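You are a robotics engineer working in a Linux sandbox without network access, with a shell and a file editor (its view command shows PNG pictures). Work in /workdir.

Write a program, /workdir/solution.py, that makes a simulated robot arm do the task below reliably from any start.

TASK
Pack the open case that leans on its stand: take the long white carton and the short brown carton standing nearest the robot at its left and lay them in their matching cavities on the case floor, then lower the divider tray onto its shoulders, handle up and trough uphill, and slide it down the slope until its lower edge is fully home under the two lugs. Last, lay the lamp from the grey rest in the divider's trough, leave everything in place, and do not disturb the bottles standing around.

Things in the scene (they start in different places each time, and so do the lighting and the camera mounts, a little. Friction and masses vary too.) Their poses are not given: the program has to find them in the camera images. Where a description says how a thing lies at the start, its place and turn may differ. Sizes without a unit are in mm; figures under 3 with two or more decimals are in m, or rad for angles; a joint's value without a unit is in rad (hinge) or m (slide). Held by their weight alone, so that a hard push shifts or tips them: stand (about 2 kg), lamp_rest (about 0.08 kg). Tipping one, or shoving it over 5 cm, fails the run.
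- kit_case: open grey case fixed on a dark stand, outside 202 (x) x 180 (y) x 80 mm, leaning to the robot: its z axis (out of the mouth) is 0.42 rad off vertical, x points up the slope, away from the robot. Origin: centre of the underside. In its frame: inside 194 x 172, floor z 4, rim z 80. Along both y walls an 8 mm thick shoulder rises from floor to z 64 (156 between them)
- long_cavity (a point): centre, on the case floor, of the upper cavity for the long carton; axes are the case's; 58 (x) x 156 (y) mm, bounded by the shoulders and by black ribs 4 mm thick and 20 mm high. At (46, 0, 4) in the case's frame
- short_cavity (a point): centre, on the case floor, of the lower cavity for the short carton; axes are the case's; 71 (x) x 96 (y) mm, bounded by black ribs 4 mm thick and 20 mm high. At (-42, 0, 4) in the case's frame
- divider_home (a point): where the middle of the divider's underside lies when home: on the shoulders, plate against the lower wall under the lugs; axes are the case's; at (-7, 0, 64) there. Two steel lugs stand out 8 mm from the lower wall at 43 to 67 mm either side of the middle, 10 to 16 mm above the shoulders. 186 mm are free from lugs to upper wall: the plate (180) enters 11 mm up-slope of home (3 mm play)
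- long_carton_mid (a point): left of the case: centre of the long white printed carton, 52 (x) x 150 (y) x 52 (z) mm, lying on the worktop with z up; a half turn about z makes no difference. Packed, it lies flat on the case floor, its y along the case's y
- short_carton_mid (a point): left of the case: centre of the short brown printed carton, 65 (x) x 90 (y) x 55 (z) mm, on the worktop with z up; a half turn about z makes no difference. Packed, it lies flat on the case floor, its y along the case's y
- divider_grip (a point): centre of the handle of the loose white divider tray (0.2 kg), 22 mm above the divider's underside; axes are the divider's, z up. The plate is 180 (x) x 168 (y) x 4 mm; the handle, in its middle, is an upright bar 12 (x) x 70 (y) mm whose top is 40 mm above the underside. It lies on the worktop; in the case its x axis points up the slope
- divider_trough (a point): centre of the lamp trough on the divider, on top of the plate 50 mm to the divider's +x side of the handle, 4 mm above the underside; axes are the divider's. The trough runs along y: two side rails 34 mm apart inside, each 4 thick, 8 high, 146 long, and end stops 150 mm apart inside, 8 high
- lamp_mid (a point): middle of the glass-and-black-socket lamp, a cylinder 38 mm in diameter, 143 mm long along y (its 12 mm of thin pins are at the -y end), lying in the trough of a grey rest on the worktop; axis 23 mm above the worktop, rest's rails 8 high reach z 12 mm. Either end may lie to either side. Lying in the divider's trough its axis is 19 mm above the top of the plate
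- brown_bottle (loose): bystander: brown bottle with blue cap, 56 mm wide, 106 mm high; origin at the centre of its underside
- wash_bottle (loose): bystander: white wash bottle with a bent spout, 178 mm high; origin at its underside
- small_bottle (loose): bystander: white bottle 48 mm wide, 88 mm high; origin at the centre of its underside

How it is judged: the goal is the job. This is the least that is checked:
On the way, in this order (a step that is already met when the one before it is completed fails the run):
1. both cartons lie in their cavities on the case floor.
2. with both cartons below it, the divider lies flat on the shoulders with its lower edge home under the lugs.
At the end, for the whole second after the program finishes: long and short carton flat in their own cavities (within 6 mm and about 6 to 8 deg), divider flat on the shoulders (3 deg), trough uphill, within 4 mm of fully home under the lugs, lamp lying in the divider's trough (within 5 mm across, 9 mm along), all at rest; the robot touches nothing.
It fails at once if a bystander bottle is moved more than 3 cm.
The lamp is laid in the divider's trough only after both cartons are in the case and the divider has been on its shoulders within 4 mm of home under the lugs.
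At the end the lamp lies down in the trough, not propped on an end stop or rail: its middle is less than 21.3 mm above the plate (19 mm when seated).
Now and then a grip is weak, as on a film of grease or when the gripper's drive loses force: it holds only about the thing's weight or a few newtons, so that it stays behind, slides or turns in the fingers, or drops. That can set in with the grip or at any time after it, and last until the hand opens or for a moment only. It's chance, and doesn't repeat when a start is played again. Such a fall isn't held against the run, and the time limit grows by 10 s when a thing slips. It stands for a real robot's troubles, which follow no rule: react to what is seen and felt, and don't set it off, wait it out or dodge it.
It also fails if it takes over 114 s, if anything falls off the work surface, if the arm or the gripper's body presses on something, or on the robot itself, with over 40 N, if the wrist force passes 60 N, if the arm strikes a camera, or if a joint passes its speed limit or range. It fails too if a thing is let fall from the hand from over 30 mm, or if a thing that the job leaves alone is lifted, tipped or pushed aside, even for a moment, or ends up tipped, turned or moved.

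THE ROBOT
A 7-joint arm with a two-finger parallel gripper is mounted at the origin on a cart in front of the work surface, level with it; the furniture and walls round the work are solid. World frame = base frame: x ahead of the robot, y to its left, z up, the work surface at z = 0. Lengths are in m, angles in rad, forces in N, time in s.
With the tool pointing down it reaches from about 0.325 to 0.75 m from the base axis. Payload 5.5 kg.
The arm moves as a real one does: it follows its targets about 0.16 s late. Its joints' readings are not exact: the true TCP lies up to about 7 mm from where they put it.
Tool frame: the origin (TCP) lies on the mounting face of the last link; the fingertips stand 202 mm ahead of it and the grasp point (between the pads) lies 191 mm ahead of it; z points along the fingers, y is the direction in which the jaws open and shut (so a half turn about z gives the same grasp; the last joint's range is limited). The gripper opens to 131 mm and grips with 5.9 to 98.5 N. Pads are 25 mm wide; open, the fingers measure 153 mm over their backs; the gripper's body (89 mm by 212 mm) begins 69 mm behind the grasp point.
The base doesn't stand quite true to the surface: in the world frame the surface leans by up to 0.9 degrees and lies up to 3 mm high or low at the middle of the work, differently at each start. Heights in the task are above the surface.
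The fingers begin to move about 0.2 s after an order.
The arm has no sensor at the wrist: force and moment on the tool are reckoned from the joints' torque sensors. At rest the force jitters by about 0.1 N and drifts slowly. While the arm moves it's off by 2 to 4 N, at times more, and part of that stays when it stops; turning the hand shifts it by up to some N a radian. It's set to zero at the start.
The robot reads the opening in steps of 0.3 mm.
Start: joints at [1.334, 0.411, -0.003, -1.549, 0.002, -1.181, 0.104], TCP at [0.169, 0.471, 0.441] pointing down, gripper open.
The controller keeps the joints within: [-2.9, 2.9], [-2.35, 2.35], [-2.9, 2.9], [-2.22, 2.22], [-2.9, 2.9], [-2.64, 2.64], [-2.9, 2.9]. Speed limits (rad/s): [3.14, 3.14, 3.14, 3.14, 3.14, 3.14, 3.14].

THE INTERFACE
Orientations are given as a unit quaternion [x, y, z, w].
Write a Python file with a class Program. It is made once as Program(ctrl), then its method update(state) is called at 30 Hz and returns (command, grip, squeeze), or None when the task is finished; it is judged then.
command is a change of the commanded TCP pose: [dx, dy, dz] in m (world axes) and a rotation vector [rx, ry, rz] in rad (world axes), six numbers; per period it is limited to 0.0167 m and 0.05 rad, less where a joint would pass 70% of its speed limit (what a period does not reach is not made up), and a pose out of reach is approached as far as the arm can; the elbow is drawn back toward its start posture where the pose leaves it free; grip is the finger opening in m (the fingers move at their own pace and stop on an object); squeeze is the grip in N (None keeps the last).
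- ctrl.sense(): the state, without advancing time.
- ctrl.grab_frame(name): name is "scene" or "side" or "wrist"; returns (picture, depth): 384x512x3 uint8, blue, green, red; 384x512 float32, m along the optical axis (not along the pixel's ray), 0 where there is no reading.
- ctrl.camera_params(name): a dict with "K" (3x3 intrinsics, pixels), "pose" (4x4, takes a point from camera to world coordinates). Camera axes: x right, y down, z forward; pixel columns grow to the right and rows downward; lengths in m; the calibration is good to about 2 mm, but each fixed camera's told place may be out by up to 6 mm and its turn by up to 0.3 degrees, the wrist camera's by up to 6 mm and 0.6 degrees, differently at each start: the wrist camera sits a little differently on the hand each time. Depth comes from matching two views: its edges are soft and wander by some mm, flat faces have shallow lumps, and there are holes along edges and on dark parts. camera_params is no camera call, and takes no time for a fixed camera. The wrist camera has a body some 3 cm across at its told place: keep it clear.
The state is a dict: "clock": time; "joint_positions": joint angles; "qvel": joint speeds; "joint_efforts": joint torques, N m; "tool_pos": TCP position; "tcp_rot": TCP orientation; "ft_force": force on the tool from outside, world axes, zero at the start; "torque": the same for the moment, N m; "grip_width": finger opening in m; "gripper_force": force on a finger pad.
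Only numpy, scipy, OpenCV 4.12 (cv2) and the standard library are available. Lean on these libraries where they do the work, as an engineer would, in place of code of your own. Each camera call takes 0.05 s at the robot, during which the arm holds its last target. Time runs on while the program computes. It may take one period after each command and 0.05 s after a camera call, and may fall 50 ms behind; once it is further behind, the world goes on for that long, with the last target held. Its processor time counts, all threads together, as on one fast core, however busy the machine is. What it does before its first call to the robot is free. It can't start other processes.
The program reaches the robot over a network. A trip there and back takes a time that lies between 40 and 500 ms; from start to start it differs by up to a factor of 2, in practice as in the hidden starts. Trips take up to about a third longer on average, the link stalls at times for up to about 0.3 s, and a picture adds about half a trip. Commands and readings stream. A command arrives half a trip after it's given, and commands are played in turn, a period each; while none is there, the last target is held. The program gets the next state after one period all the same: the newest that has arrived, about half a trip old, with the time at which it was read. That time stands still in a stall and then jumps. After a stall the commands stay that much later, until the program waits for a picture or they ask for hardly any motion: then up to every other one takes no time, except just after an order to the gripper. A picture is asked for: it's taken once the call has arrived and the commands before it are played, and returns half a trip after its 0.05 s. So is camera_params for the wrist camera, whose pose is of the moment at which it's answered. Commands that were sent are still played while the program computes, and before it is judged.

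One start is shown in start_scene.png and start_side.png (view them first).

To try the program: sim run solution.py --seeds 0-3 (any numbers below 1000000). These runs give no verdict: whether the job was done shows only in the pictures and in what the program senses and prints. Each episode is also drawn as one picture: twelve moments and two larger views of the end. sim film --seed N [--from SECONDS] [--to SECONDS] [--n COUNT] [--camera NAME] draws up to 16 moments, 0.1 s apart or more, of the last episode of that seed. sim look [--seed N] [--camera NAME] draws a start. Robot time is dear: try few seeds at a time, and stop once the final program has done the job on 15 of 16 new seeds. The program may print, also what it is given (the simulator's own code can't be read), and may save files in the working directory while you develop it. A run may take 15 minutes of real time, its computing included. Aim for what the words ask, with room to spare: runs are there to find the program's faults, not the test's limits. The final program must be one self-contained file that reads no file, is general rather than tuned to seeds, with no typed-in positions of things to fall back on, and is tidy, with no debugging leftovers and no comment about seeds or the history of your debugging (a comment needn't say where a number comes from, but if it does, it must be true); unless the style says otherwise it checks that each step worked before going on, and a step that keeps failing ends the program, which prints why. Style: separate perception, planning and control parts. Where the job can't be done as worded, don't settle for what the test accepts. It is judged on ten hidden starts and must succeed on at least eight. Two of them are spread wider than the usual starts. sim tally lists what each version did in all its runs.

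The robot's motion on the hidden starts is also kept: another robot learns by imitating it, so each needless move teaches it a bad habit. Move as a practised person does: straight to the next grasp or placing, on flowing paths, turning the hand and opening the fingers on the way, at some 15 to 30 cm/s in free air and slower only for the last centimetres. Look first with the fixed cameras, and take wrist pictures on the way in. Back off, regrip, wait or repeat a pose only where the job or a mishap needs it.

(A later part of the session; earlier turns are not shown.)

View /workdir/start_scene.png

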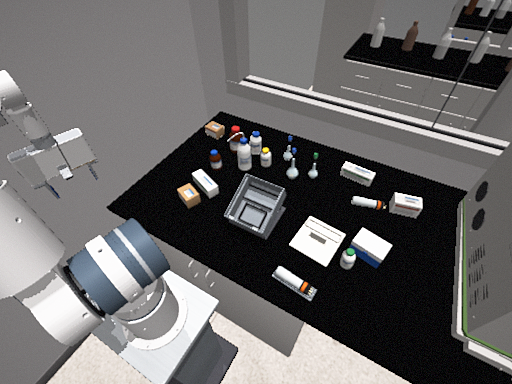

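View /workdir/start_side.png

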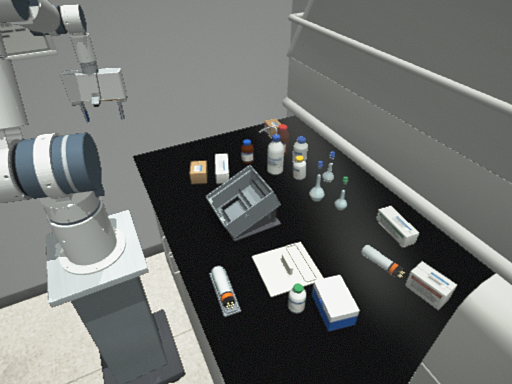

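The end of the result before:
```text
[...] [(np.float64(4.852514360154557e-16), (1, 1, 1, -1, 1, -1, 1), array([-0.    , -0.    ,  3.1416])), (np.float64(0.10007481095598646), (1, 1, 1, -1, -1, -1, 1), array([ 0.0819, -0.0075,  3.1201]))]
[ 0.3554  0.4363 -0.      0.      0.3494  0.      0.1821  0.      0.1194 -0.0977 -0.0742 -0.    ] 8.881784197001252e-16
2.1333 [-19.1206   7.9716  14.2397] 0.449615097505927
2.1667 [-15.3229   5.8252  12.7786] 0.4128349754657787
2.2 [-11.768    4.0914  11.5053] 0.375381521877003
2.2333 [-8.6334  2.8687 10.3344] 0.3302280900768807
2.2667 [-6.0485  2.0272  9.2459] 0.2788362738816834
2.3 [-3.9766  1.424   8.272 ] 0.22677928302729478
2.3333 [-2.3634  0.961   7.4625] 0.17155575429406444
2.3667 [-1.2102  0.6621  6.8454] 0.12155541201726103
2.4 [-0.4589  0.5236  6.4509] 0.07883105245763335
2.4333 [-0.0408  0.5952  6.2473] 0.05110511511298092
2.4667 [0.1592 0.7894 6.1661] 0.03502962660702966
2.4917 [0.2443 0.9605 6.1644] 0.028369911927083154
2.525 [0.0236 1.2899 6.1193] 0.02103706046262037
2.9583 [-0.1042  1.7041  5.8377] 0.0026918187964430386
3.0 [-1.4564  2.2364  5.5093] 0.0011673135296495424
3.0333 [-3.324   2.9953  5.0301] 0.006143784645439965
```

```bash
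cd /workdir; cat > dev/fing.py <<'E'
import pickle,numpy as np,cv2
from scipy.spatial.transform import Rotation as Rot
np.set_printoptions(precision=1,suppress=True,linewidth=170)
log,pics=pickle.load(open('data/ex0.pkl','rb'))
def cloud(im,dp,p,st):
    T=np.eye(4);T[:3,:3]=Rot.from_quat(st['tcp_rot']).as_matrix();T[:3,3]=st['tool_pos']
    X=np.linalg.inv(T)@p['pose'];K=p['K'];v,u=np.mgrid[:384,:512]
    return np.stack([(u-K[0,2])/K[0,0]*dp,(v-K[1,2])/K[1,1]*dp,dp],-1)@X[:3,:3].T+X[:3,3]
L=[(x[2],x[3],x[4],x[6]) for x in pics if x[1]=='wrist']
for k in range(12):
    d=pickle.load(open(f'data/s{k}.pkl','rb'));L.append(d['wrist']+(d['st'],))
out=[]
for i,(im,dp,p,st) in enumerate(L):
    P=cloud(im,dp,p,st)*1000; f=im.astype(int)
    blue=(f[...,0]>1.5*f[...,2]+8)&(dp>0.1)&(dp<0.21)
    blue=cv2.erode(blue.astype(np.uint8),np.ones((3,3)))>0
    s=f'{i} w={st["grip_width"]*1000:.1f} '
    for sg in (-1,1):
        B=P[blue&(P[...,1]*sg>0)]
        if len(B)>10: s+=f'| n={len(B)} y={np.median(B[:,1]):.1f} x={np.percentile(B[:,0],[2,98])} z={np.percentile(B[:,2],[2,98])}'
    print(s)
    if i in(0,1,3):
        m=(dp>0)&(P[...,2]<230);Q=P[m];C=im[m]
        a=np.zeros((500,1000,3),np.uint8);a[...,1]=60
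        a[((Q[:,2]-100)*4).astype(int).clip(0,499),(Q[:,1]*4+400).astype(int).clip(0,799)]=C
        a[((Q[:,2]-100)*4).astype(int).clip(0,499),(Q[:,0]*4+850).astype(int).clip(800,999)]=C
        a[408,:]=(0,0,255);a[88,:]=(0,0,255);a[:,850]=(0,0,255)
        out.append(np.hstack([a,cv2.resize(im[190:290,156:356] if i else im[190:290,100:300],None,fx=5,fy=5,interpolation=cv2.INTER_NEAREST)]))
cv2.imwrite('pics/a.png',np.vstack(out))
E
python3 dev/fing.py
```

View /workdir/pics/a.png

```text
0 w=131.1 | n=837 y=-63.4 x=[-10.6   8.2] z=[150.1 190.8]| n=1169 y=67.5 x=[-12.    8.3] z=[151.8 194.9]
1 w=94.9 | n=592 y=-45.3 x=[-11.5   8.5] z=[150.5 192.5]| n=926 y=49.5 x=[-12.    8.4] z=[151.5 194.6]
2 w=94.9 | n=607 y=-45.3 x=[-11.3   8.4] z=[150.4 191.8]| n=919 y=49.6 x=[-12.4   8.3] z=[151.6 193.7]
3 w=60.1 | n=337 y=-28.0 x=[-8.9  8.5] z=[150.2 186. ]| n=675 y=31.9 x=[-11.6   8.5] z=[151.2 192.5]
4 w=60.1 | n=361 y=-28.0 x=[-8.8  8.7] z=[150.2 187. ]| n=1490 y=47.5 x=[-10.1 158.5] z=[151.7 253.3]
5 w=40.0 | n=224 y=-18.3 x=[-6.5  8.6] z=[150.3 186.6]| n=509 y=22.1 x=[-11.    8.4] z=[151.3 190.5]
6 w=0.5 | n=259 y=2.4 x=[-1.3  8.7] z=[150.5 193.2]
7 w=131.1 | n=838 y=-63.3 x=[-11.1   8.6] z=[150.1 190.3]| n=1138 y=67.7 x=[-12.1   8.4] z=[151.6 194.5]
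8 w=131.1 | n=877 y=-69.0 x=[-9.5  9.2] z=[151.3 191.6]| n=982 y=61.8 x=[-11.4   9.3] z=[151.7 194.6]
9 w=131.1 | n=792 y=-64.7 x=[-6.7 11.9] z=[149.3 189.2]| n=1079 y=65.9 x=[-8.9 11.7] z=[150.4 193.6]
10 w=131.1 | n=801 y=-64.2 x=[-10.9   7.7] z=[153.5 193. ]| n=1101 y=66.8 x=[-13.9   6.5] z=[153.3 196.1]
11 w=131.1 | n=176 y=-65.1 x=[-1.7 12.9] z=[156.5 179.7]| n=787 y=66.1 x=[-7.1 13. ] z=[157.9 200.6]
12 w=131.1 | n=844 y=-63.4 x=[-8.1 11.2] z=[148.  188.3]| n=1202 y=67.9 x=[-9.7 11.1] z=[148.9 192. ]
13 w=131.1 | n=592 y=-63.5 x=[-0.9 16.3] z=[155.2 193.9]| n=855 y=67.4 x=[-4.3 15.4] z=[155.2 198.3]
14 w=131.1 | n=817 y=-67.0 x=[-8.4 10.6] z=[151.3 192.5]| n=1080 y=63.8 x=[-10.7   9.4] z=[150.9 194.4]
15 w=131.1 | n=794 y=-66.7 x=[-7.8 11.1] z=[151.3 192. ]| n=963 y=64.3 x=[-9.3 11.5] z=[151.2 194.1]
16 w=131.1 | n=780 y=-63.3 x=[-12.   7.] z=[155.  196.7]| n=1062 y=67.9 x=[-13.8   6.7] z=[154.  197.4]
17 w=131.1 | n=45 y=-64.0 x=[ 1.5 10.3] z=[149.8 152.7]| n=557 y=68.3 x=[-9.1  9.9] z=[150.8 192.3]
18 w=131.1 | n=773 y=-68.7 x=[-10.4   8.4] z=[154.6 194.4]| n=924 y=61.8 x=[-11.6   8.4] z=[155.8 197.9]
```

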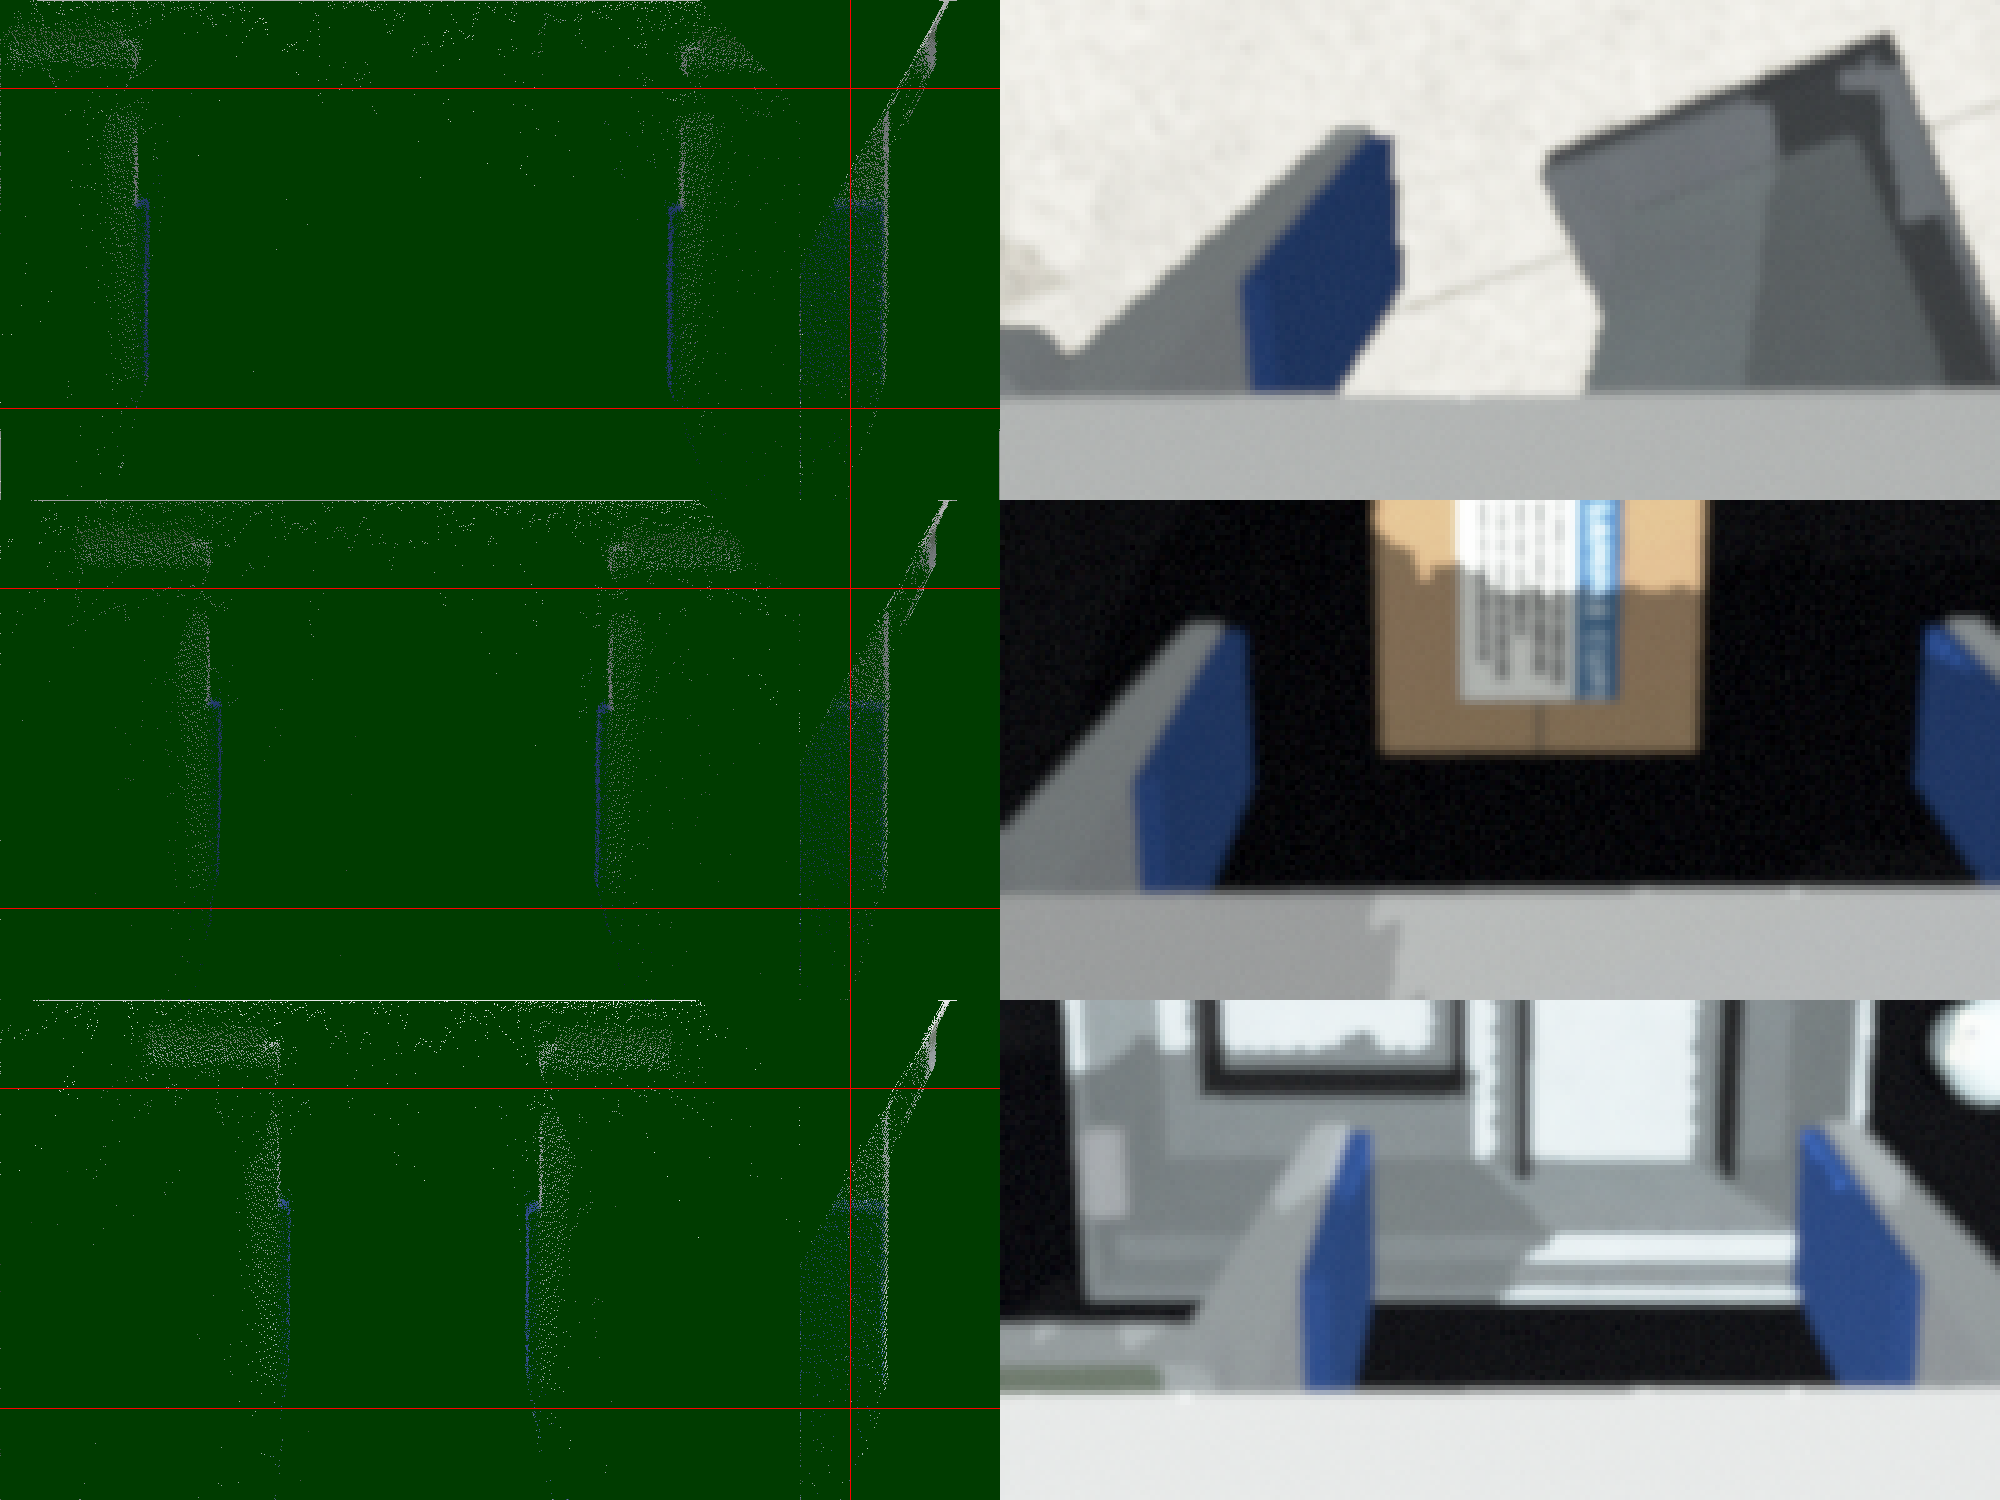

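```bash
cd /workdir; mkdir -p parts; cat > parts/1_model.py <<'E'
"""Pack the leaning case: two cartons, the divider tray, then the lamp.

The file has four parts: shapes (what the things look like), perception (where they are),
planning (grasps and paths) and control (the command stream and the job's steps).
Poses are 4x4 matrices; a hand pose has its origin at the grasp point between the pads.
"""
import itertools
from dataclasses import dataclass

import cv2
import numpy as np
from scipy import ndimage
from scipy.spatial import cKDTree
from scipy.spatial.transform import Rotation

MM = 1e-3
X, Y, Z = np.eye(3)


def shift(x=0.0, y=0.0, z=0.0):
    pose = np.eye(4)
    pose[:3, 3] = x, y, z
    return pose


def turn(rotvec):
    pose = np.eye(4)
    pose[:3, :3] = cv2.Rodrigues(np.asarray(rotvec, float))[0]
    return pose


def frame(origin, y_axis, z_axis):
    """The pose with the given z axis whose y axis is as near as can be to the given one."""
    z_axis = unit(z_axis)
    x_axis = unit(np.cross(y_axis, z_axis))
    pose = shift(*origin)
    pose[:3, :3] = np.column_stack([x_axis, np.cross(z_axis, x_axis), z_axis])
    return pose


def unit(vectors):
    return vectors / np.maximum(np.linalg.norm(vectors, axis=-1, keepdims=True), 1e-12)


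def apply(pose, points):
    return points @ pose[:3, :3].T + pose[:3, 3]


def inv(pose):
    return np.linalg.inv(pose)


def rotation_between(start, end):
    """World-axes rotation vector that turns one pose into the other."""
    return Rotation.from_matrix(end[:3, :3] @ start[:3, :3].T).as_rotvec()


def angle_between(start, end):
    return np.linalg.norm(rotation_between(start, end))


def spaced(start, end, step):
    return np.linspace(start, end, int(np.ceil(np.linalg.norm(end - start) / step)) + 1)


# ======================================================================================
# Shapes
# ======================================================================================

class Prism:
    """A convex polygon in x-z (anticlockwise, mm) drawn out along y.

    shade is +1 if it looks lighter than what is behind it, -1 if darker, 0 if either.
    """

    def __init__(self, corners, y_from, y_to, shade):
        self.corners = np.insert(np.asarray(corners, float), 1, 0.0, axis=1) * MM
        self.ends = np.sort([y_from, y_to]) * MM
        self.normals = unit(np.cross(Y, np.roll(self.corners, -1, axis=0) - self.corners))
        self.shade = shade

    def outside(self, points):
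        """How far the points are beyond the outermost face; negative inside."""
        sides = points @ self.normals.T - np.sum(self.corners * self.normals, axis=1)
        caps = np.abs(points[:, 1] - self.ends.mean()) - np.ptp(self.ends) / 2
        return np.maximum(sides.max(axis=1), caps)

    def sides(self):
        return zip(self.corners, np.roll(self.corners, -1, axis=0), self.normals,
                   np.roll(self.normals, 1, axis=0))

    def faces(self, step):
        """Sample points and the normal of each face."""
        for a, b, normal, _ in self.sides():
            rows = spaced(a, b, step)[:, None] + spaced(*np.outer(self.ends, Y), step)
            yield rows.reshape(-1, 3), normal
        low, high = self.corners.min(axis=0), self.corners.max(axis=0)
        grid = spaced(low * X, high * X, step)[:, None] + spaced(low * Z, high * Z, step)
        for y, normal in zip(self.ends, (-Y, Y)):
            cap = grid.reshape(-1, 3) + y * Y
            yield cap[self.outside(cap) < 1e-6], normal

    def edges(self, step):
        """Sample points of each edge and the normals of the two faces that meet there."""
        def between(a, b):
            line = spaced(a, b, step)
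            return (line[1:] + line[:-1]) / 2
        for a, b, normal, previous in self.sides():
            yield between(*(a + np.outer(self.ends, Y))), normal, previous
            for y, cap in zip(self.ends, (-Y, Y)):
                yield between(a, b) + y * Y, normal, cap


def box(xs, ys, zs, shade=0):
    (x0, x1), (z0, z1) = sorted(xs), sorted(zs)
    return Prism([(x0, z0), (x1, z0), (x1, z1), (x0, z1)], *ys, shade)


def cylinder(radius, ys):
    angles = np.linspace(0, 2 * np.pi, 24, endpoint=False)
    return Prism(radius * np.column_stack([np.cos(angles), np.sin(angles)]), *ys, 0)


class Shape:
    """A union of prisms, sampled over its bare faces and along its convex edges."""

    STEP = 3 * MM

    def __init__(self, *parts):
        self.parts = parts
        gap = 0.3 * MM
        skin, edges = [], []
        for part in parts:
            for points, normal in part.faces(self.STEP):
                bare = self.outside(points + gap * normal) > 0
                skin += [(point, normal) for point in points[bare]]
            for points, first, second in part.edges(self.STEP):
                others = [other for other in parts if other is not part]
                for other in others:
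                    points = points[other.outside(points) > gap]
                edges += [(point, first, second, part.shade * X) for point in points]
        self.skin, self.normals = np.array(skin).transpose(1, 0, 2)
        self.edge, self.edge_first, self.edge_second, shade = np.array(edges).transpose(1, 0, 2)
        self.edge_shade = shade[:, 0]
        self.low, self.high = self.skin.min(axis=0), self.skin.max(axis=0)

    def outside(self, points):
        return np.min([part.outside(points) for part in self.parts], axis=0)

    def in_bounds(self, points, margin):
        return np.all((points > self.low - margin) & (points < self.high + margin), axis=-1)

    def facing(self, eye):
        """Which skin samples face the eye at better than a grazing angle."""
        return np.sum(unit(eye - self.skin) * self.normals, axis=1) > 0.1

    def outline(self, eye):
        """The contour seen from the eye: points, outward directions and shades."""
        sight = unit(eye - self.edge)
        on = np.sum(sight * self.edge_first, 1) * np.sum(sight * self.edge_second, 1) < 0
        first, second = self.edge_first[on], self.edge_second[on]
        outward = unit(np.cross(np.cross(first, second), sight[on]))
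        outward *= np.sign(np.sum(outward * (first + second), axis=1))[:, None]
        return self.edge[on], outward, self.edge_shade[on]


SIDES = (-1, 1)
CASE_LEAN = 0.42
CASE_RIM = 80 * MM
CASE = Shape(
    box((-97, 97), (-86, 86), (0, 4), 1),
    *[box((97 * s, 101 * s), (-86, 86), (0, 80), 1) for s in SIDES],
    *[box((-101, 101), (86 * s, 90 * s), (0, 80), 1) for s in SIDES],
    *[box((-97, 97), (78 * s, 86 * s), (4, 64), 1) for s in SIDES],              # shoulders
    *[box((-97, -89), (43 * s, 67 * s), (74, 80), 1) for s in SIDES],            # lugs
    *[box((46 + 29 * s, 46 + 33 * s), (-78, 78), (4, 24), -1) for s in SIDES],   # ribs
    *[box((-42 + 35.5 * s, -42 + 39.5 * s), (-48, 48), (4, 24), -1) for s in SIDES],
    *[box((-81.5, -2.5), (48 * s, 52 * s), (4, 24), -1) for s in SIDES])
LONG_CARTON = Shape(box((-26, 26), (-75, 75), (-26, 26)))
SHORT_CARTON = Shape(box((-32.5, 32.5), (-45, 45), (-27.5, 27.5)))
DIVIDER = Shape(
    box((-90, 90), (-84, 84), (0, 4), 1),
    box((-6, 6), (-35, 35), (4, 40)),                                            # handle
    *[box((50 + 17 * s, 50 + 21 * s), (-73, 73), (4, 12)) for s in SIDES],       # rails
    *[box((33, 67), (75 * s, 79 * s), (4, 12)) for s in SIDES])                  # end stops
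LAMP = Shape(cylinder(19, (-59.5, 71.5)))                                        # without pins

GRASP_POINT = 191 * MM      # ahead of the TCP
FINGERTIP = 11 * MM         # ahead of the grasp point
FINGER_THICKNESS = 11 * MM
PAD_WIDTH = 25 * MM
MAX_OPENING = 131 * MM

E
cat > parts/2_perc.py <<'E'

# ======================================================================================
# Perception
# ======================================================================================

WORK_RADIUS = (0.25, 0.82)      # the ring round the base in which the job's things can lie
CELL = 4 * MM


class View:
    """One colour and depth picture with its camera."""

    def __init__(self, image, depth, matrix, pose):
        self.image, self.depth, self.matrix, self.pose = image, depth, matrix, pose
        self.eye = pose[:3, 3]
        self.tones = np.log(image.astype(np.float32) + 40)
        steepness = cv2.dilate(depth, None) - cv2.erode(depth, None)
        self.rows, self.columns = np.nonzero((depth > 0) & (steepness < 9 * depth / matrix[0, 0]))
        reach = depth[self.rows, self.columns]
        rays = np.column_stack([self.columns, self.rows, np.ones(len(reach))])
        self.points = apply(pose, rays @ inv(matrix).T * reach[:, None])
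        self.colours = image[self.rows, self.columns].astype(np.float32)

    def keep(self, chosen):
        self.rows, self.columns = self.rows[chosen], self.columns[chosen]
        self.points, self.colours = self.points[chosen], self.colours[chosen]

    def project(self, points):
        """Pixel columns, rows and depths of world points."""
        pixels = apply(inv(self.pose), points) @ self.matrix.T
        depth = pixels[..., 2]
        return pixels[..., 0] / depth, pixels[..., 1] / depth, depth

    def behind(self, points):
        """How far behind the points the camera saw a surface; NaN where it saw none."""
        columns, rows, depth = self.project(points)
        seen = ndimage.map_coordinates(self.depth, [rows, columns], order=0)
        return np.where(seen > 0, seen - depth, np.nan)

    def tones_at(self, points):
        columns, rows, _ = self.project(points)
        return cv2.remap(self.tones, columns.astype(np.float32), rows.astype(np.float32),
                         cv2.INTER_LINEAR, borderMode=cv2.BORDER_REPLICATE)


def thinned(points, count):
    return points[::max(1, len(points) // count)]


def in_work_area(points):
    radius = np.hypot(points[:, 0], points[:, 1])
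    return (points[:, 0] > 0.2) & (radius > WORK_RADIUS[0]) & (radius < WORK_RADIUS[1])


def fit_worktop(points):
    """Coefficients (a, b, c) of the worktop z = a x + b y + c."""
    points = thinned(points[(points[:, 0] > 0.25) & (np.abs(points[:, 2]) < 0.03)], 4000)
    if len(points) < 100:
        return np.zeros(3)
    design = np.column_stack([points[:, :2], np.ones(len(points))])
    plane = np.array([0.0, 0.0, np.median(points[:, 2])])
    for band in (0.015, 0.008, 0.004, 0.003):
        near = np.abs(design @ plane - points[:, 2]) < band
        plane = np.linalg.lstsq(design[near], points[near, 2], rcond=None)[0]
    return plane


def height_over(plane, points):
    return points[..., 2] - points[..., :2] @ plane[:2] - plane[2]


def is_brown(colours):
    blue, green, red = colours.T
    return (red > 1.25 * blue + 5) & (green > 0.62 * red) & (red > 50)


def is_orange(colours):
    blue, green, red = colours.T
    return (red > 2 * blue) & (green < 0.62 * red) & (green > 0.3 * red) & (red > 90)


def is_white(colours):
    return (colours.min(axis=1) > 95) & (colours.min(axis=1) > 0.8 * colours.max(axis=1))


def clusters(points, gap=2 * CELL, least=25):
    """Groups of points that hang together when seen from above."""
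    if len(points) < least:
        return []
    cells = tuple(((points[:, :2] - points[:, :2].min(axis=0)) / gap).astype(int).T)
    grid = np.zeros(np.max(cells, axis=1) + 1, bool)
    grid[cells] = True
    labels = ndimage.label(grid, np.ones((3, 3)))[0][cells]
    return [points[labels == k] for k in np.flatnonzero(np.bincount(labels) >= least)]


def bounding_rectangle(points, up=Z):
    """Pose (y along the longer side, z up) and (short, long) sides of a flat patch."""
    plane = frame(np.median(points, axis=0), Y, up)
    flat = apply(inv(plane), points)[:, :2].astype(np.float32)
    centre, sides, degrees = cv2.minAreaRect(flat)
    yaw = np.radians(degrees) + (np.pi / 2 if sides[0] > sides[1] else 0)
    return plane @ shift(*centre) @ turn(yaw * Z), np.sort(sides)


def match_surface(skin, normals, tree, points):
    """Pairs of measured and model points, with the direction in which they differ."""
    index = tree.query(points)[1]
    offset = points - skin[index]
    direction = normals[index].copy()
    sideways = offset - direction * np.sum(offset * direction, axis=1, keepdims=True)
    overhanging = np.linalg.norm(sideways, axis=1) > Shape.STEP
    direction[overhanging] = unit(offset[overhanging])
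    return skin[index], direction, np.sum(offset * direction, axis=1)


def match_outline(shape, pose, view, reach):
    """Contour points, their outward directions, and how far out the picture shows an edge."""
    points, outward, shade = shape.outline(apply(inv(pose), view.eye))
    clear = np.ones(len(points), bool)
    for side in (-2 * MM, reach):
        clear &= ~(view.behind(apply(pose, points + side * outward)) < -10 * MM)
    points, outward, shade = points[clear], outward[clear], shade[clear]
    if len(points) == 0:
        return points, outward, np.zeros(0)
    step = 0.25 * MM
    offsets = np.arange(-reach - 4 * step, reach + 4.5 * step, step)
    tones = view.tones_at(apply(pose, points[:, None] + offsets[:, None] * outward[:, None]))
    slope = ndimage.gaussian_filter1d(tones, 2, axis=1, order=1, mode="nearest")[:, 3:-3]
    strength = np.where(shade[:, None] == 0, np.abs(slope).mean(axis=2),
                        -shade[:, None] * slope.mean(axis=2))
    best = strength.argmax(axis=1)
    found = (strength.max(axis=1) > 0.012) & (best > 0) & (best < strength.shape[1] - 1)
    return points[found], outward[found], offsets[3:-3][best[found]]


def fit_pose(shape, guess, views, points, gates, level=False, contour=False):
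    """Robust least-squares pose of a shape from depth points and, if asked, colour edges.

    gates is the largest mismatch allowed in each round; level keeps the guess's lean.
    """
    points = thinned(points[shape.in_bounds(apply(inv(guess), points), gates[0])], 1500)
    facing = np.any([shape.facing(apply(inv(guess), view.eye)) for view in views], axis=0)
    skin, normals = shape.skin[facing], shape.normals[facing]
    tree = cKDTree(skin, balanced_tree=False)
    lean = 1e-4 if level else 0.1
    firmness = np.diag(1 / np.array([0.01, 0.01, 0.01, lean, lean, 0.1]) ** 2)
    pose = guess.copy()
    for gate in gates:
        terms = [(*match_surface(skin, normals, tree, apply(inv(pose), points)), gate, 3 * MM)]
        if contour and gate < 5 * MM:
            terms.append((*match_outline(shape, pose, views[0], gate), gate, 0.7 * MM))
        hessian = firmness.copy()
        gradient = firmness @ np.r_[guess[:3, 3] - pose[:3, 3], rotation_between(pose, guess)]
        for at, direction, error, limit, noise in terms:
            rows = np.hstack([direction @ pose[:3, :3].T,
                              np.cross(at, direction) @ pose[:3, :3].T])
            weight = (np.maximum(1 - (error / limit) ** 2, 0) / noise) ** 2
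            hessian += rows.T @ (rows * weight[:, None])
            gradient += rows.T @ (weight * error)
        change = np.linalg.solve(hessian, gradient)
        pose[:3, 3] += change[:3]
        pose[:3, :3] = turn(change[3:])[:3, :3] @ pose[:3, :3]
    return pose


WIDE = np.array([30, 30, 25, 25, 20, 20, 15, 15, 12, 10, 10, 8, 8]) * MM
FINE = np.array([15, 12, 10, 8, 6, 4.5, 4, 3, 2.5, 2, 2]) * MM


def agreement(shape, pose, view, tolerance=3 * MM):
    """Of the shape's faces that nothing hides, the share the depth picture confirms.

    It is zero when too little of the shape is in sight to tell.
    """
    eye = apply(inv(pose), view.eye)
    squarely = np.sum(unit(eye - shape.skin) * shape.normals, axis=1) > 0.45
    behind = view.behind(apply(pose, shape.skin[squarely]))
    confirmed, refuted = np.sum(np.abs(behind) <= tolerance), np.sum(behind > tolerance)
    return confirmed / (confirmed + refuted) if confirmed > 0.15 * len(behind) else 0.0


def explained(shape, pose, points, tolerance):
    """Which points belong to the shape."""
    local = apply(inv(pose), points)
    near = shape.in_bounds(local, tolerance)
    near[near] = shape.outside(local[near]) < tolerance
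    return near


def find_case(views, points, heights):
    """The case is the widest tall thing in reach; its heading is tried all round the front."""
    tall = points[(heights > 0.03) & in_work_area(points)]
    corner = tall[:, :2].min(axis=0)
    cells = tuple(((tall[:, :2] - corner) / (2 * CELL)).astype(int).T)
    grid = np.zeros(np.max(cells, axis=1) + 1)
    grid[cells] = 1
    density = ndimage.gaussian_filter(grid, 0.05 / (2 * CELL), mode="constant")
    middle = corner + 2 * CELL * np.array(np.unravel_index(density.argmax(), grid.shape))
    near = thinned(tall[np.linalg.norm(tall[:, :2] - middle, axis=1) < 0.17], 500)
    centre = shift(*middle, np.median(near[:, 2]))
    tries = [fit_pose(CASE, centre @ turn(yaw * Z) @ turn(-CASE_LEAN * Y) @ shift(z=-CASE_RIM / 2),
                      views, near, WIDE, level=True) for yaw in (-0.5, 0.0, 0.5)]
    best = max(tries, key=lambda pose: explained(CASE, pose, near, 3 * MM).sum())
    best = fit_pose(CASE, best, views, tall, WIDE[-7:], level=True)
    return best if agreement(CASE, best, views[0], 12 * MM) > 0.5 else None


def find_carton(shape, points, heights):
    """The patch at the carton's height, and of its size, that is nearest the robot."""
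    size = shape.high - shape.low
    found = []
    for patch in clusters(points[np.abs(heights - size[2]) < 7 * MM]):
        pose, sides = bounding_rectangle(patch)
        if np.all(sides < size[:2] + 35 * MM) and np.all(sides > 0.55 * size[:2]):
            found.append(pose @ shift(z=-size[2] / 2))
    return min(found, key=lambda pose: np.hypot(*pose[:2, 3]), default=None)


def find_divider(points, heights):
    """The widest white patch on the worktop, up to a quarter turn."""
    patch = max(clusters(points[heights < 12 * MM]), key=len, default=None)
    if patch is None:
        return None
    pose, sides = bounding_rectangle(patch)
    return pose @ shift(z=-4 * MM) if sides[0] > 0.12 else None


def divider_heading(pose, points):
    """The quarter turn of the plate that puts handle and trough under the raised points."""
    local = apply(inv(pose), points)
    raised = points[DIVIDER.in_bounds(local, -4 * MM * (X + Y)) & (local[:, 2] > 7 * MM)]
    turns = [pose @ turn(k * np.pi / 2 * Z) for k in range(4)]
    features = cKDTree(DIVIDER.skin[DIVIDER.skin[:, 2] > 7 * MM])
    return max(turns, key=lambda guess: np.sum(
        features.query(apply(inv(guess), raised))[0] < 6 * MM))


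def find_lamp(points, heights, orange):
    """A slim white patch of the lamp's height with the socket's orange band at one end."""
    found = []
    for patch in clusters(points[(heights > 25 * MM) & (heights < 48 * MM)]):
        pose, sides = bounding_rectangle(patch)
        band = apply(inv(pose), orange)
        band = band[(np.abs(band[:, 0]) < 25 * MM) & (np.abs(band[:, 1]) < 0.085)]
        if len(band) >= 5 and sides[0] < 0.06 and 0.06 < sides[1] < 0.16:
            along = np.median(band[:, 1])
            pose = pose @ shift(y=along) @ turn(np.pi * (along > 0) * Z)
            found.append(pose @ shift(y=-LAMP_BAND, z=-13 * MM))
    return min(found, key=lambda pose: np.hypot(*pose[:2, 3]), default=None)


LAMP_BAND = -37 * MM


def survey(views):
    """Rough poses of everything from the fixed cameras, the worktop, and all that stands on it."""
    planes = [fit_worktop(view.points[in_work_area(view.points)]) for view in views]
    worktop = np.mean(planes, axis=0)
    for view, plane in zip(views, planes):
        view.points[:, 2] += height_over(plane, view.points) - height_over(worktop, view.points)
        view.keep((view.points[:, 0] > 0.2) & (np.linalg.norm(view.points, axis=1) < 1.1)
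                  & (np.abs(height_over(worktop, view.points) - 0.1) < 0.115))
    points = np.vstack([view.points for view in views])
    colours = np.vstack([view.colours for view in views])
    heights = height_over(worktop, points)
    poses = {"case": find_case(views, points, heights)}
    if poses["case"] is not None:
        local = apply(inv(poses["case"]), points)
        loose = in_work_area(points) & ~CASE.in_bounds(local, 10 * MM)
        left = loose & (local[:, 1] > 0)
        white, brown = is_white(colours), is_brown(colours)
        poses["long carton"] = find_carton(LONG_CARTON, points[left & white], heights[left & white])
        poses["short carton"] = find_carton(SHORT_CARTON, points[left & brown], heights[left & brown])
        poses["divider"] = find_divider(points[loose & white], heights[loose & white])
        if poses["divider"] is not None:
            poses["divider"] = divider_heading(poses["divider"], points)
        poses["lamp"] = find_lamp(points[loose & white], heights[loose & white],
                                  points[loose & is_orange(colours)])
    return poses, worktop, points[heights > 15 * MM]


def camera_offset(points, opening):
    """Where the wrist camera shows the pads, less where they are (points in the hand frame)."""
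    root, front = -39 * MM, 10.5 * MM
    points = points[np.all(np.abs(points - [0, 0, -25 * MM]) < [0.025, 0.09, 0.025], axis=1)]
    offsets = []
    for side in SIDES:
        across = points[:, 1] - side * opening / 2
        near = (np.abs(across) < 10 * MM) & (points[:, 2] > -28 * MM)
        if near.sum() < 50:
            return np.zeros(3)
        face = side * np.percentile(side * across[near], 20)
        pad = np.abs(across - face) < 1 * MM
        offsets.append([np.percentile(points[pad, 0], 98) - front, np.median(across[pad]),
                        np.percentile(points[pad, 2], 2) - root])
    return np.mean(offsets, axis=0)

E
cat > dev/t1.py <<'E'
import pickle,time,sys
exec(open('parts/1_model.py').read()+open('parts/2_perc.py').read())
sys.path.insert(0,'dev'); from view import ortho
np.set_printoptions(precision=3,suppress=True,linewidth=170)
S={'case':CASE,'long carton':LONG_CARTON,'short carton':SHORT_CARTON,'divider':DIVIDER,'lamp':LAMP}
ims=[];allp=[]
for k in range(12):
    d=pickle.load(open(f'data/s{k}.pkl','rb'))
    t=time.process_time()
    views=[View(*d[n][:2],d[n][2]['K'],d[n][2]['pose']) for n in ('scene','side')]
    poses,wt,obs=survey(views); t=time.process_time()-t
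    st=d['st'];H=shift(*st['tool_pos']);H[:3,:3]=Rotation.from_quat(st['tcp_rot']).as_matrix();H=H@shift(z=.191)
    w=View(*d['wrist'][:2],d['wrist'][2]['K'],inv(H)@d['wrist'][2]['pose'])
    print(k,round(t,2),wt,camera_offset(w.points,st['grip_width'])*1000)
    print('   ',' '.join(f"{n[:5]} {p[:3,3]} {np.arctan2(p[1,0],p[0,0]):.2f}" if p is not None else n+' NONE' for n,p in poses.items()))
    a,_=ortho(d,['scene','side'])
    for n,p in poses.items():
        if p is None: continue
        e=apply(p,S[n].edge[S[n].edge[:,2]>S[n].high[2]-.001] if n not in('divider',) else S[n].edge)
        a[((1.05-e[:,0])/.002).astype(int).clip(0,a.shape[0]-1),((.65-e[:,1])/.002).astype(int).clip(0,a.shape[1]-1)]=(0,0,255)
    ims.append(a);allp.append(poses)
pickle.dump(allp,open('data/poses.pkl','wb'))
cv2.imwrite('pics/all.png',np.vstack([np.hstack(ims[i*3:i*3+3]) for i in range(4)]))
E
OMP_NUM_THREADS=1 python3 dev/t1.py
```

View /workdir/pics/all.png

```text
0 0.2 [-0.002  0.012  0.007] [-1.991  2.215 -0.775]
    case [ 0.663 -0.08   0.057] -0.19 long  [0.62  0.239 0.034] 0.26 short [0.421 0.321 0.036] 2.95 divid [ 0.54  -0.389  0.   ] 0.14 lamp [ 0.383 -0.227  0.029] -0.16
1 0.25 [-0.01   0.     0.007] [-1.182 -3.588 -0.001]
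    case [ 0.64  -0.061  0.055] 0.17 long  [0.622 0.174 0.027] 2.86 short [0.467 0.269 0.029] 2.79 divid [ 0.585 -0.328  0.001] -0.15 lamp [ 0.37  -0.346  0.027] 0.14
2 0.26 [ 0.018  0.001 -0.013] [ 1.294  0.596 -1.917]
    case [0.568 0.058 0.051] 0.01 long  [0.577 0.287 0.023] 2.75 short [0.444 0.259 0.022] 0.07 divid [ 0.622 -0.186 -0.002] -0.08 lamp [ 0.35  -0.264  0.019] -0.28
3 0.25 [0.007 0.015 0.   ] [-3.486  1.324  1.748]
    case [ 0.64  -0.037  0.058] -0.16 long  [0.543 0.334 0.034] 2.77 short [0.385 0.443 0.036] 0.13 divid [ 0.522 -0.382 -0.002] 0.18 lamp [ 0.392 -0.196  0.024] 0.20
4 0.27 [-0.01  -0.001  0.009] [2.403 0.558 5.657]
    case [0.582 0.055 0.057] -0.16 long  [0.536 0.426 0.029] 0.26 short [0.359 0.277 0.032] 3.13 divid [ 0.575 -0.194  0.004] 0.16 lamp [ 0.363 -0.233  0.031] 0.02
5 0.21 [-0.007  0.003  0.01 ] [ 0.638  2.254 -3.07 ]
    case [0.589 0.052 0.059] -0.04 long  [0.458 0.385 0.033] 2.92 short [0.613 0.246 0.032] 0.11 divid [ 0.557 -0.219  0.005] -0.18 lamp [ 0.34  -0.346  0.032] -0.32
6 0.17 [0.001 0.013 0.   ] [5.464 1.921 3.538]
    case [0.64  0.124 0.057] -0.09 long  [0.396 0.312 0.03 ] 2.76 short [0.555 0.45  0.033] 0.10 divid [ 0.607 -0.174 -0.003] -0.04 lamp [ 0.441 -0.285  0.022] -0.02
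7 0.24 [-0.001 -0.004  0.002] [-0.511 -1.577 -0.596]
    case [0.565 0.021 0.055] 0.14 long  [0.418 0.251 0.027] 3.02 short [0.61  0.299 0.025] 2.71 divid [ 0.588 -0.283  0.002] -0.12 lamp [ 0.412 -0.355  0.027] -0.02
8 0.2 [ 0.008  0.012 -0.002] [ 0.808 -1.22  -0.407]
    case [0.511 0.01  0.057] -0.11 long  [0.659 0.217 0.032] 0.05 short [0.402 0.427 0.033] 3.09 divid [ 0.546 -0.387 -0.003] 0.20 lamp [ 0.375 -0.3    0.022] -0.28
9 0.19 [ 0.007 -0.005 -0.006] [-3.669  2.297  2.925]
    case [0.499 0.1   0.051] -0.18 long  [0.423 0.398 0.02 ] 0.12 short [0.522 0.328 0.022] 0.05 divid [ 0.604 -0.25  -0.001] 0.07 lamp [ 0.399 -0.227  0.022] 0.38
10 0.17 [-0.01  -0.001  0.006] [ 1.219  2.818 -0.916]
    case [ 0.596 -0.02   0.054] 0.12 long  [0.319 0.382 0.029] 0.20 short [0.533 0.391 0.026] 0.01 divid [ 0.508 -0.329  0.001] -0.07 lamp [ 0.339 -0.239  0.027] 0.07
11 0.18 [-0.008  0.009  0.011] [-2.125 -3.417  3.549]
    case [0.606 0.039 0.061] -0.13 long  [0.584 0.334 0.034] 0.15 short [0.354 0.361 0.038] 0.33 divid [ 0.583 -0.202  0.004] -0.13 lamp [ 0.377 -0.272  0.031] -0.23
```

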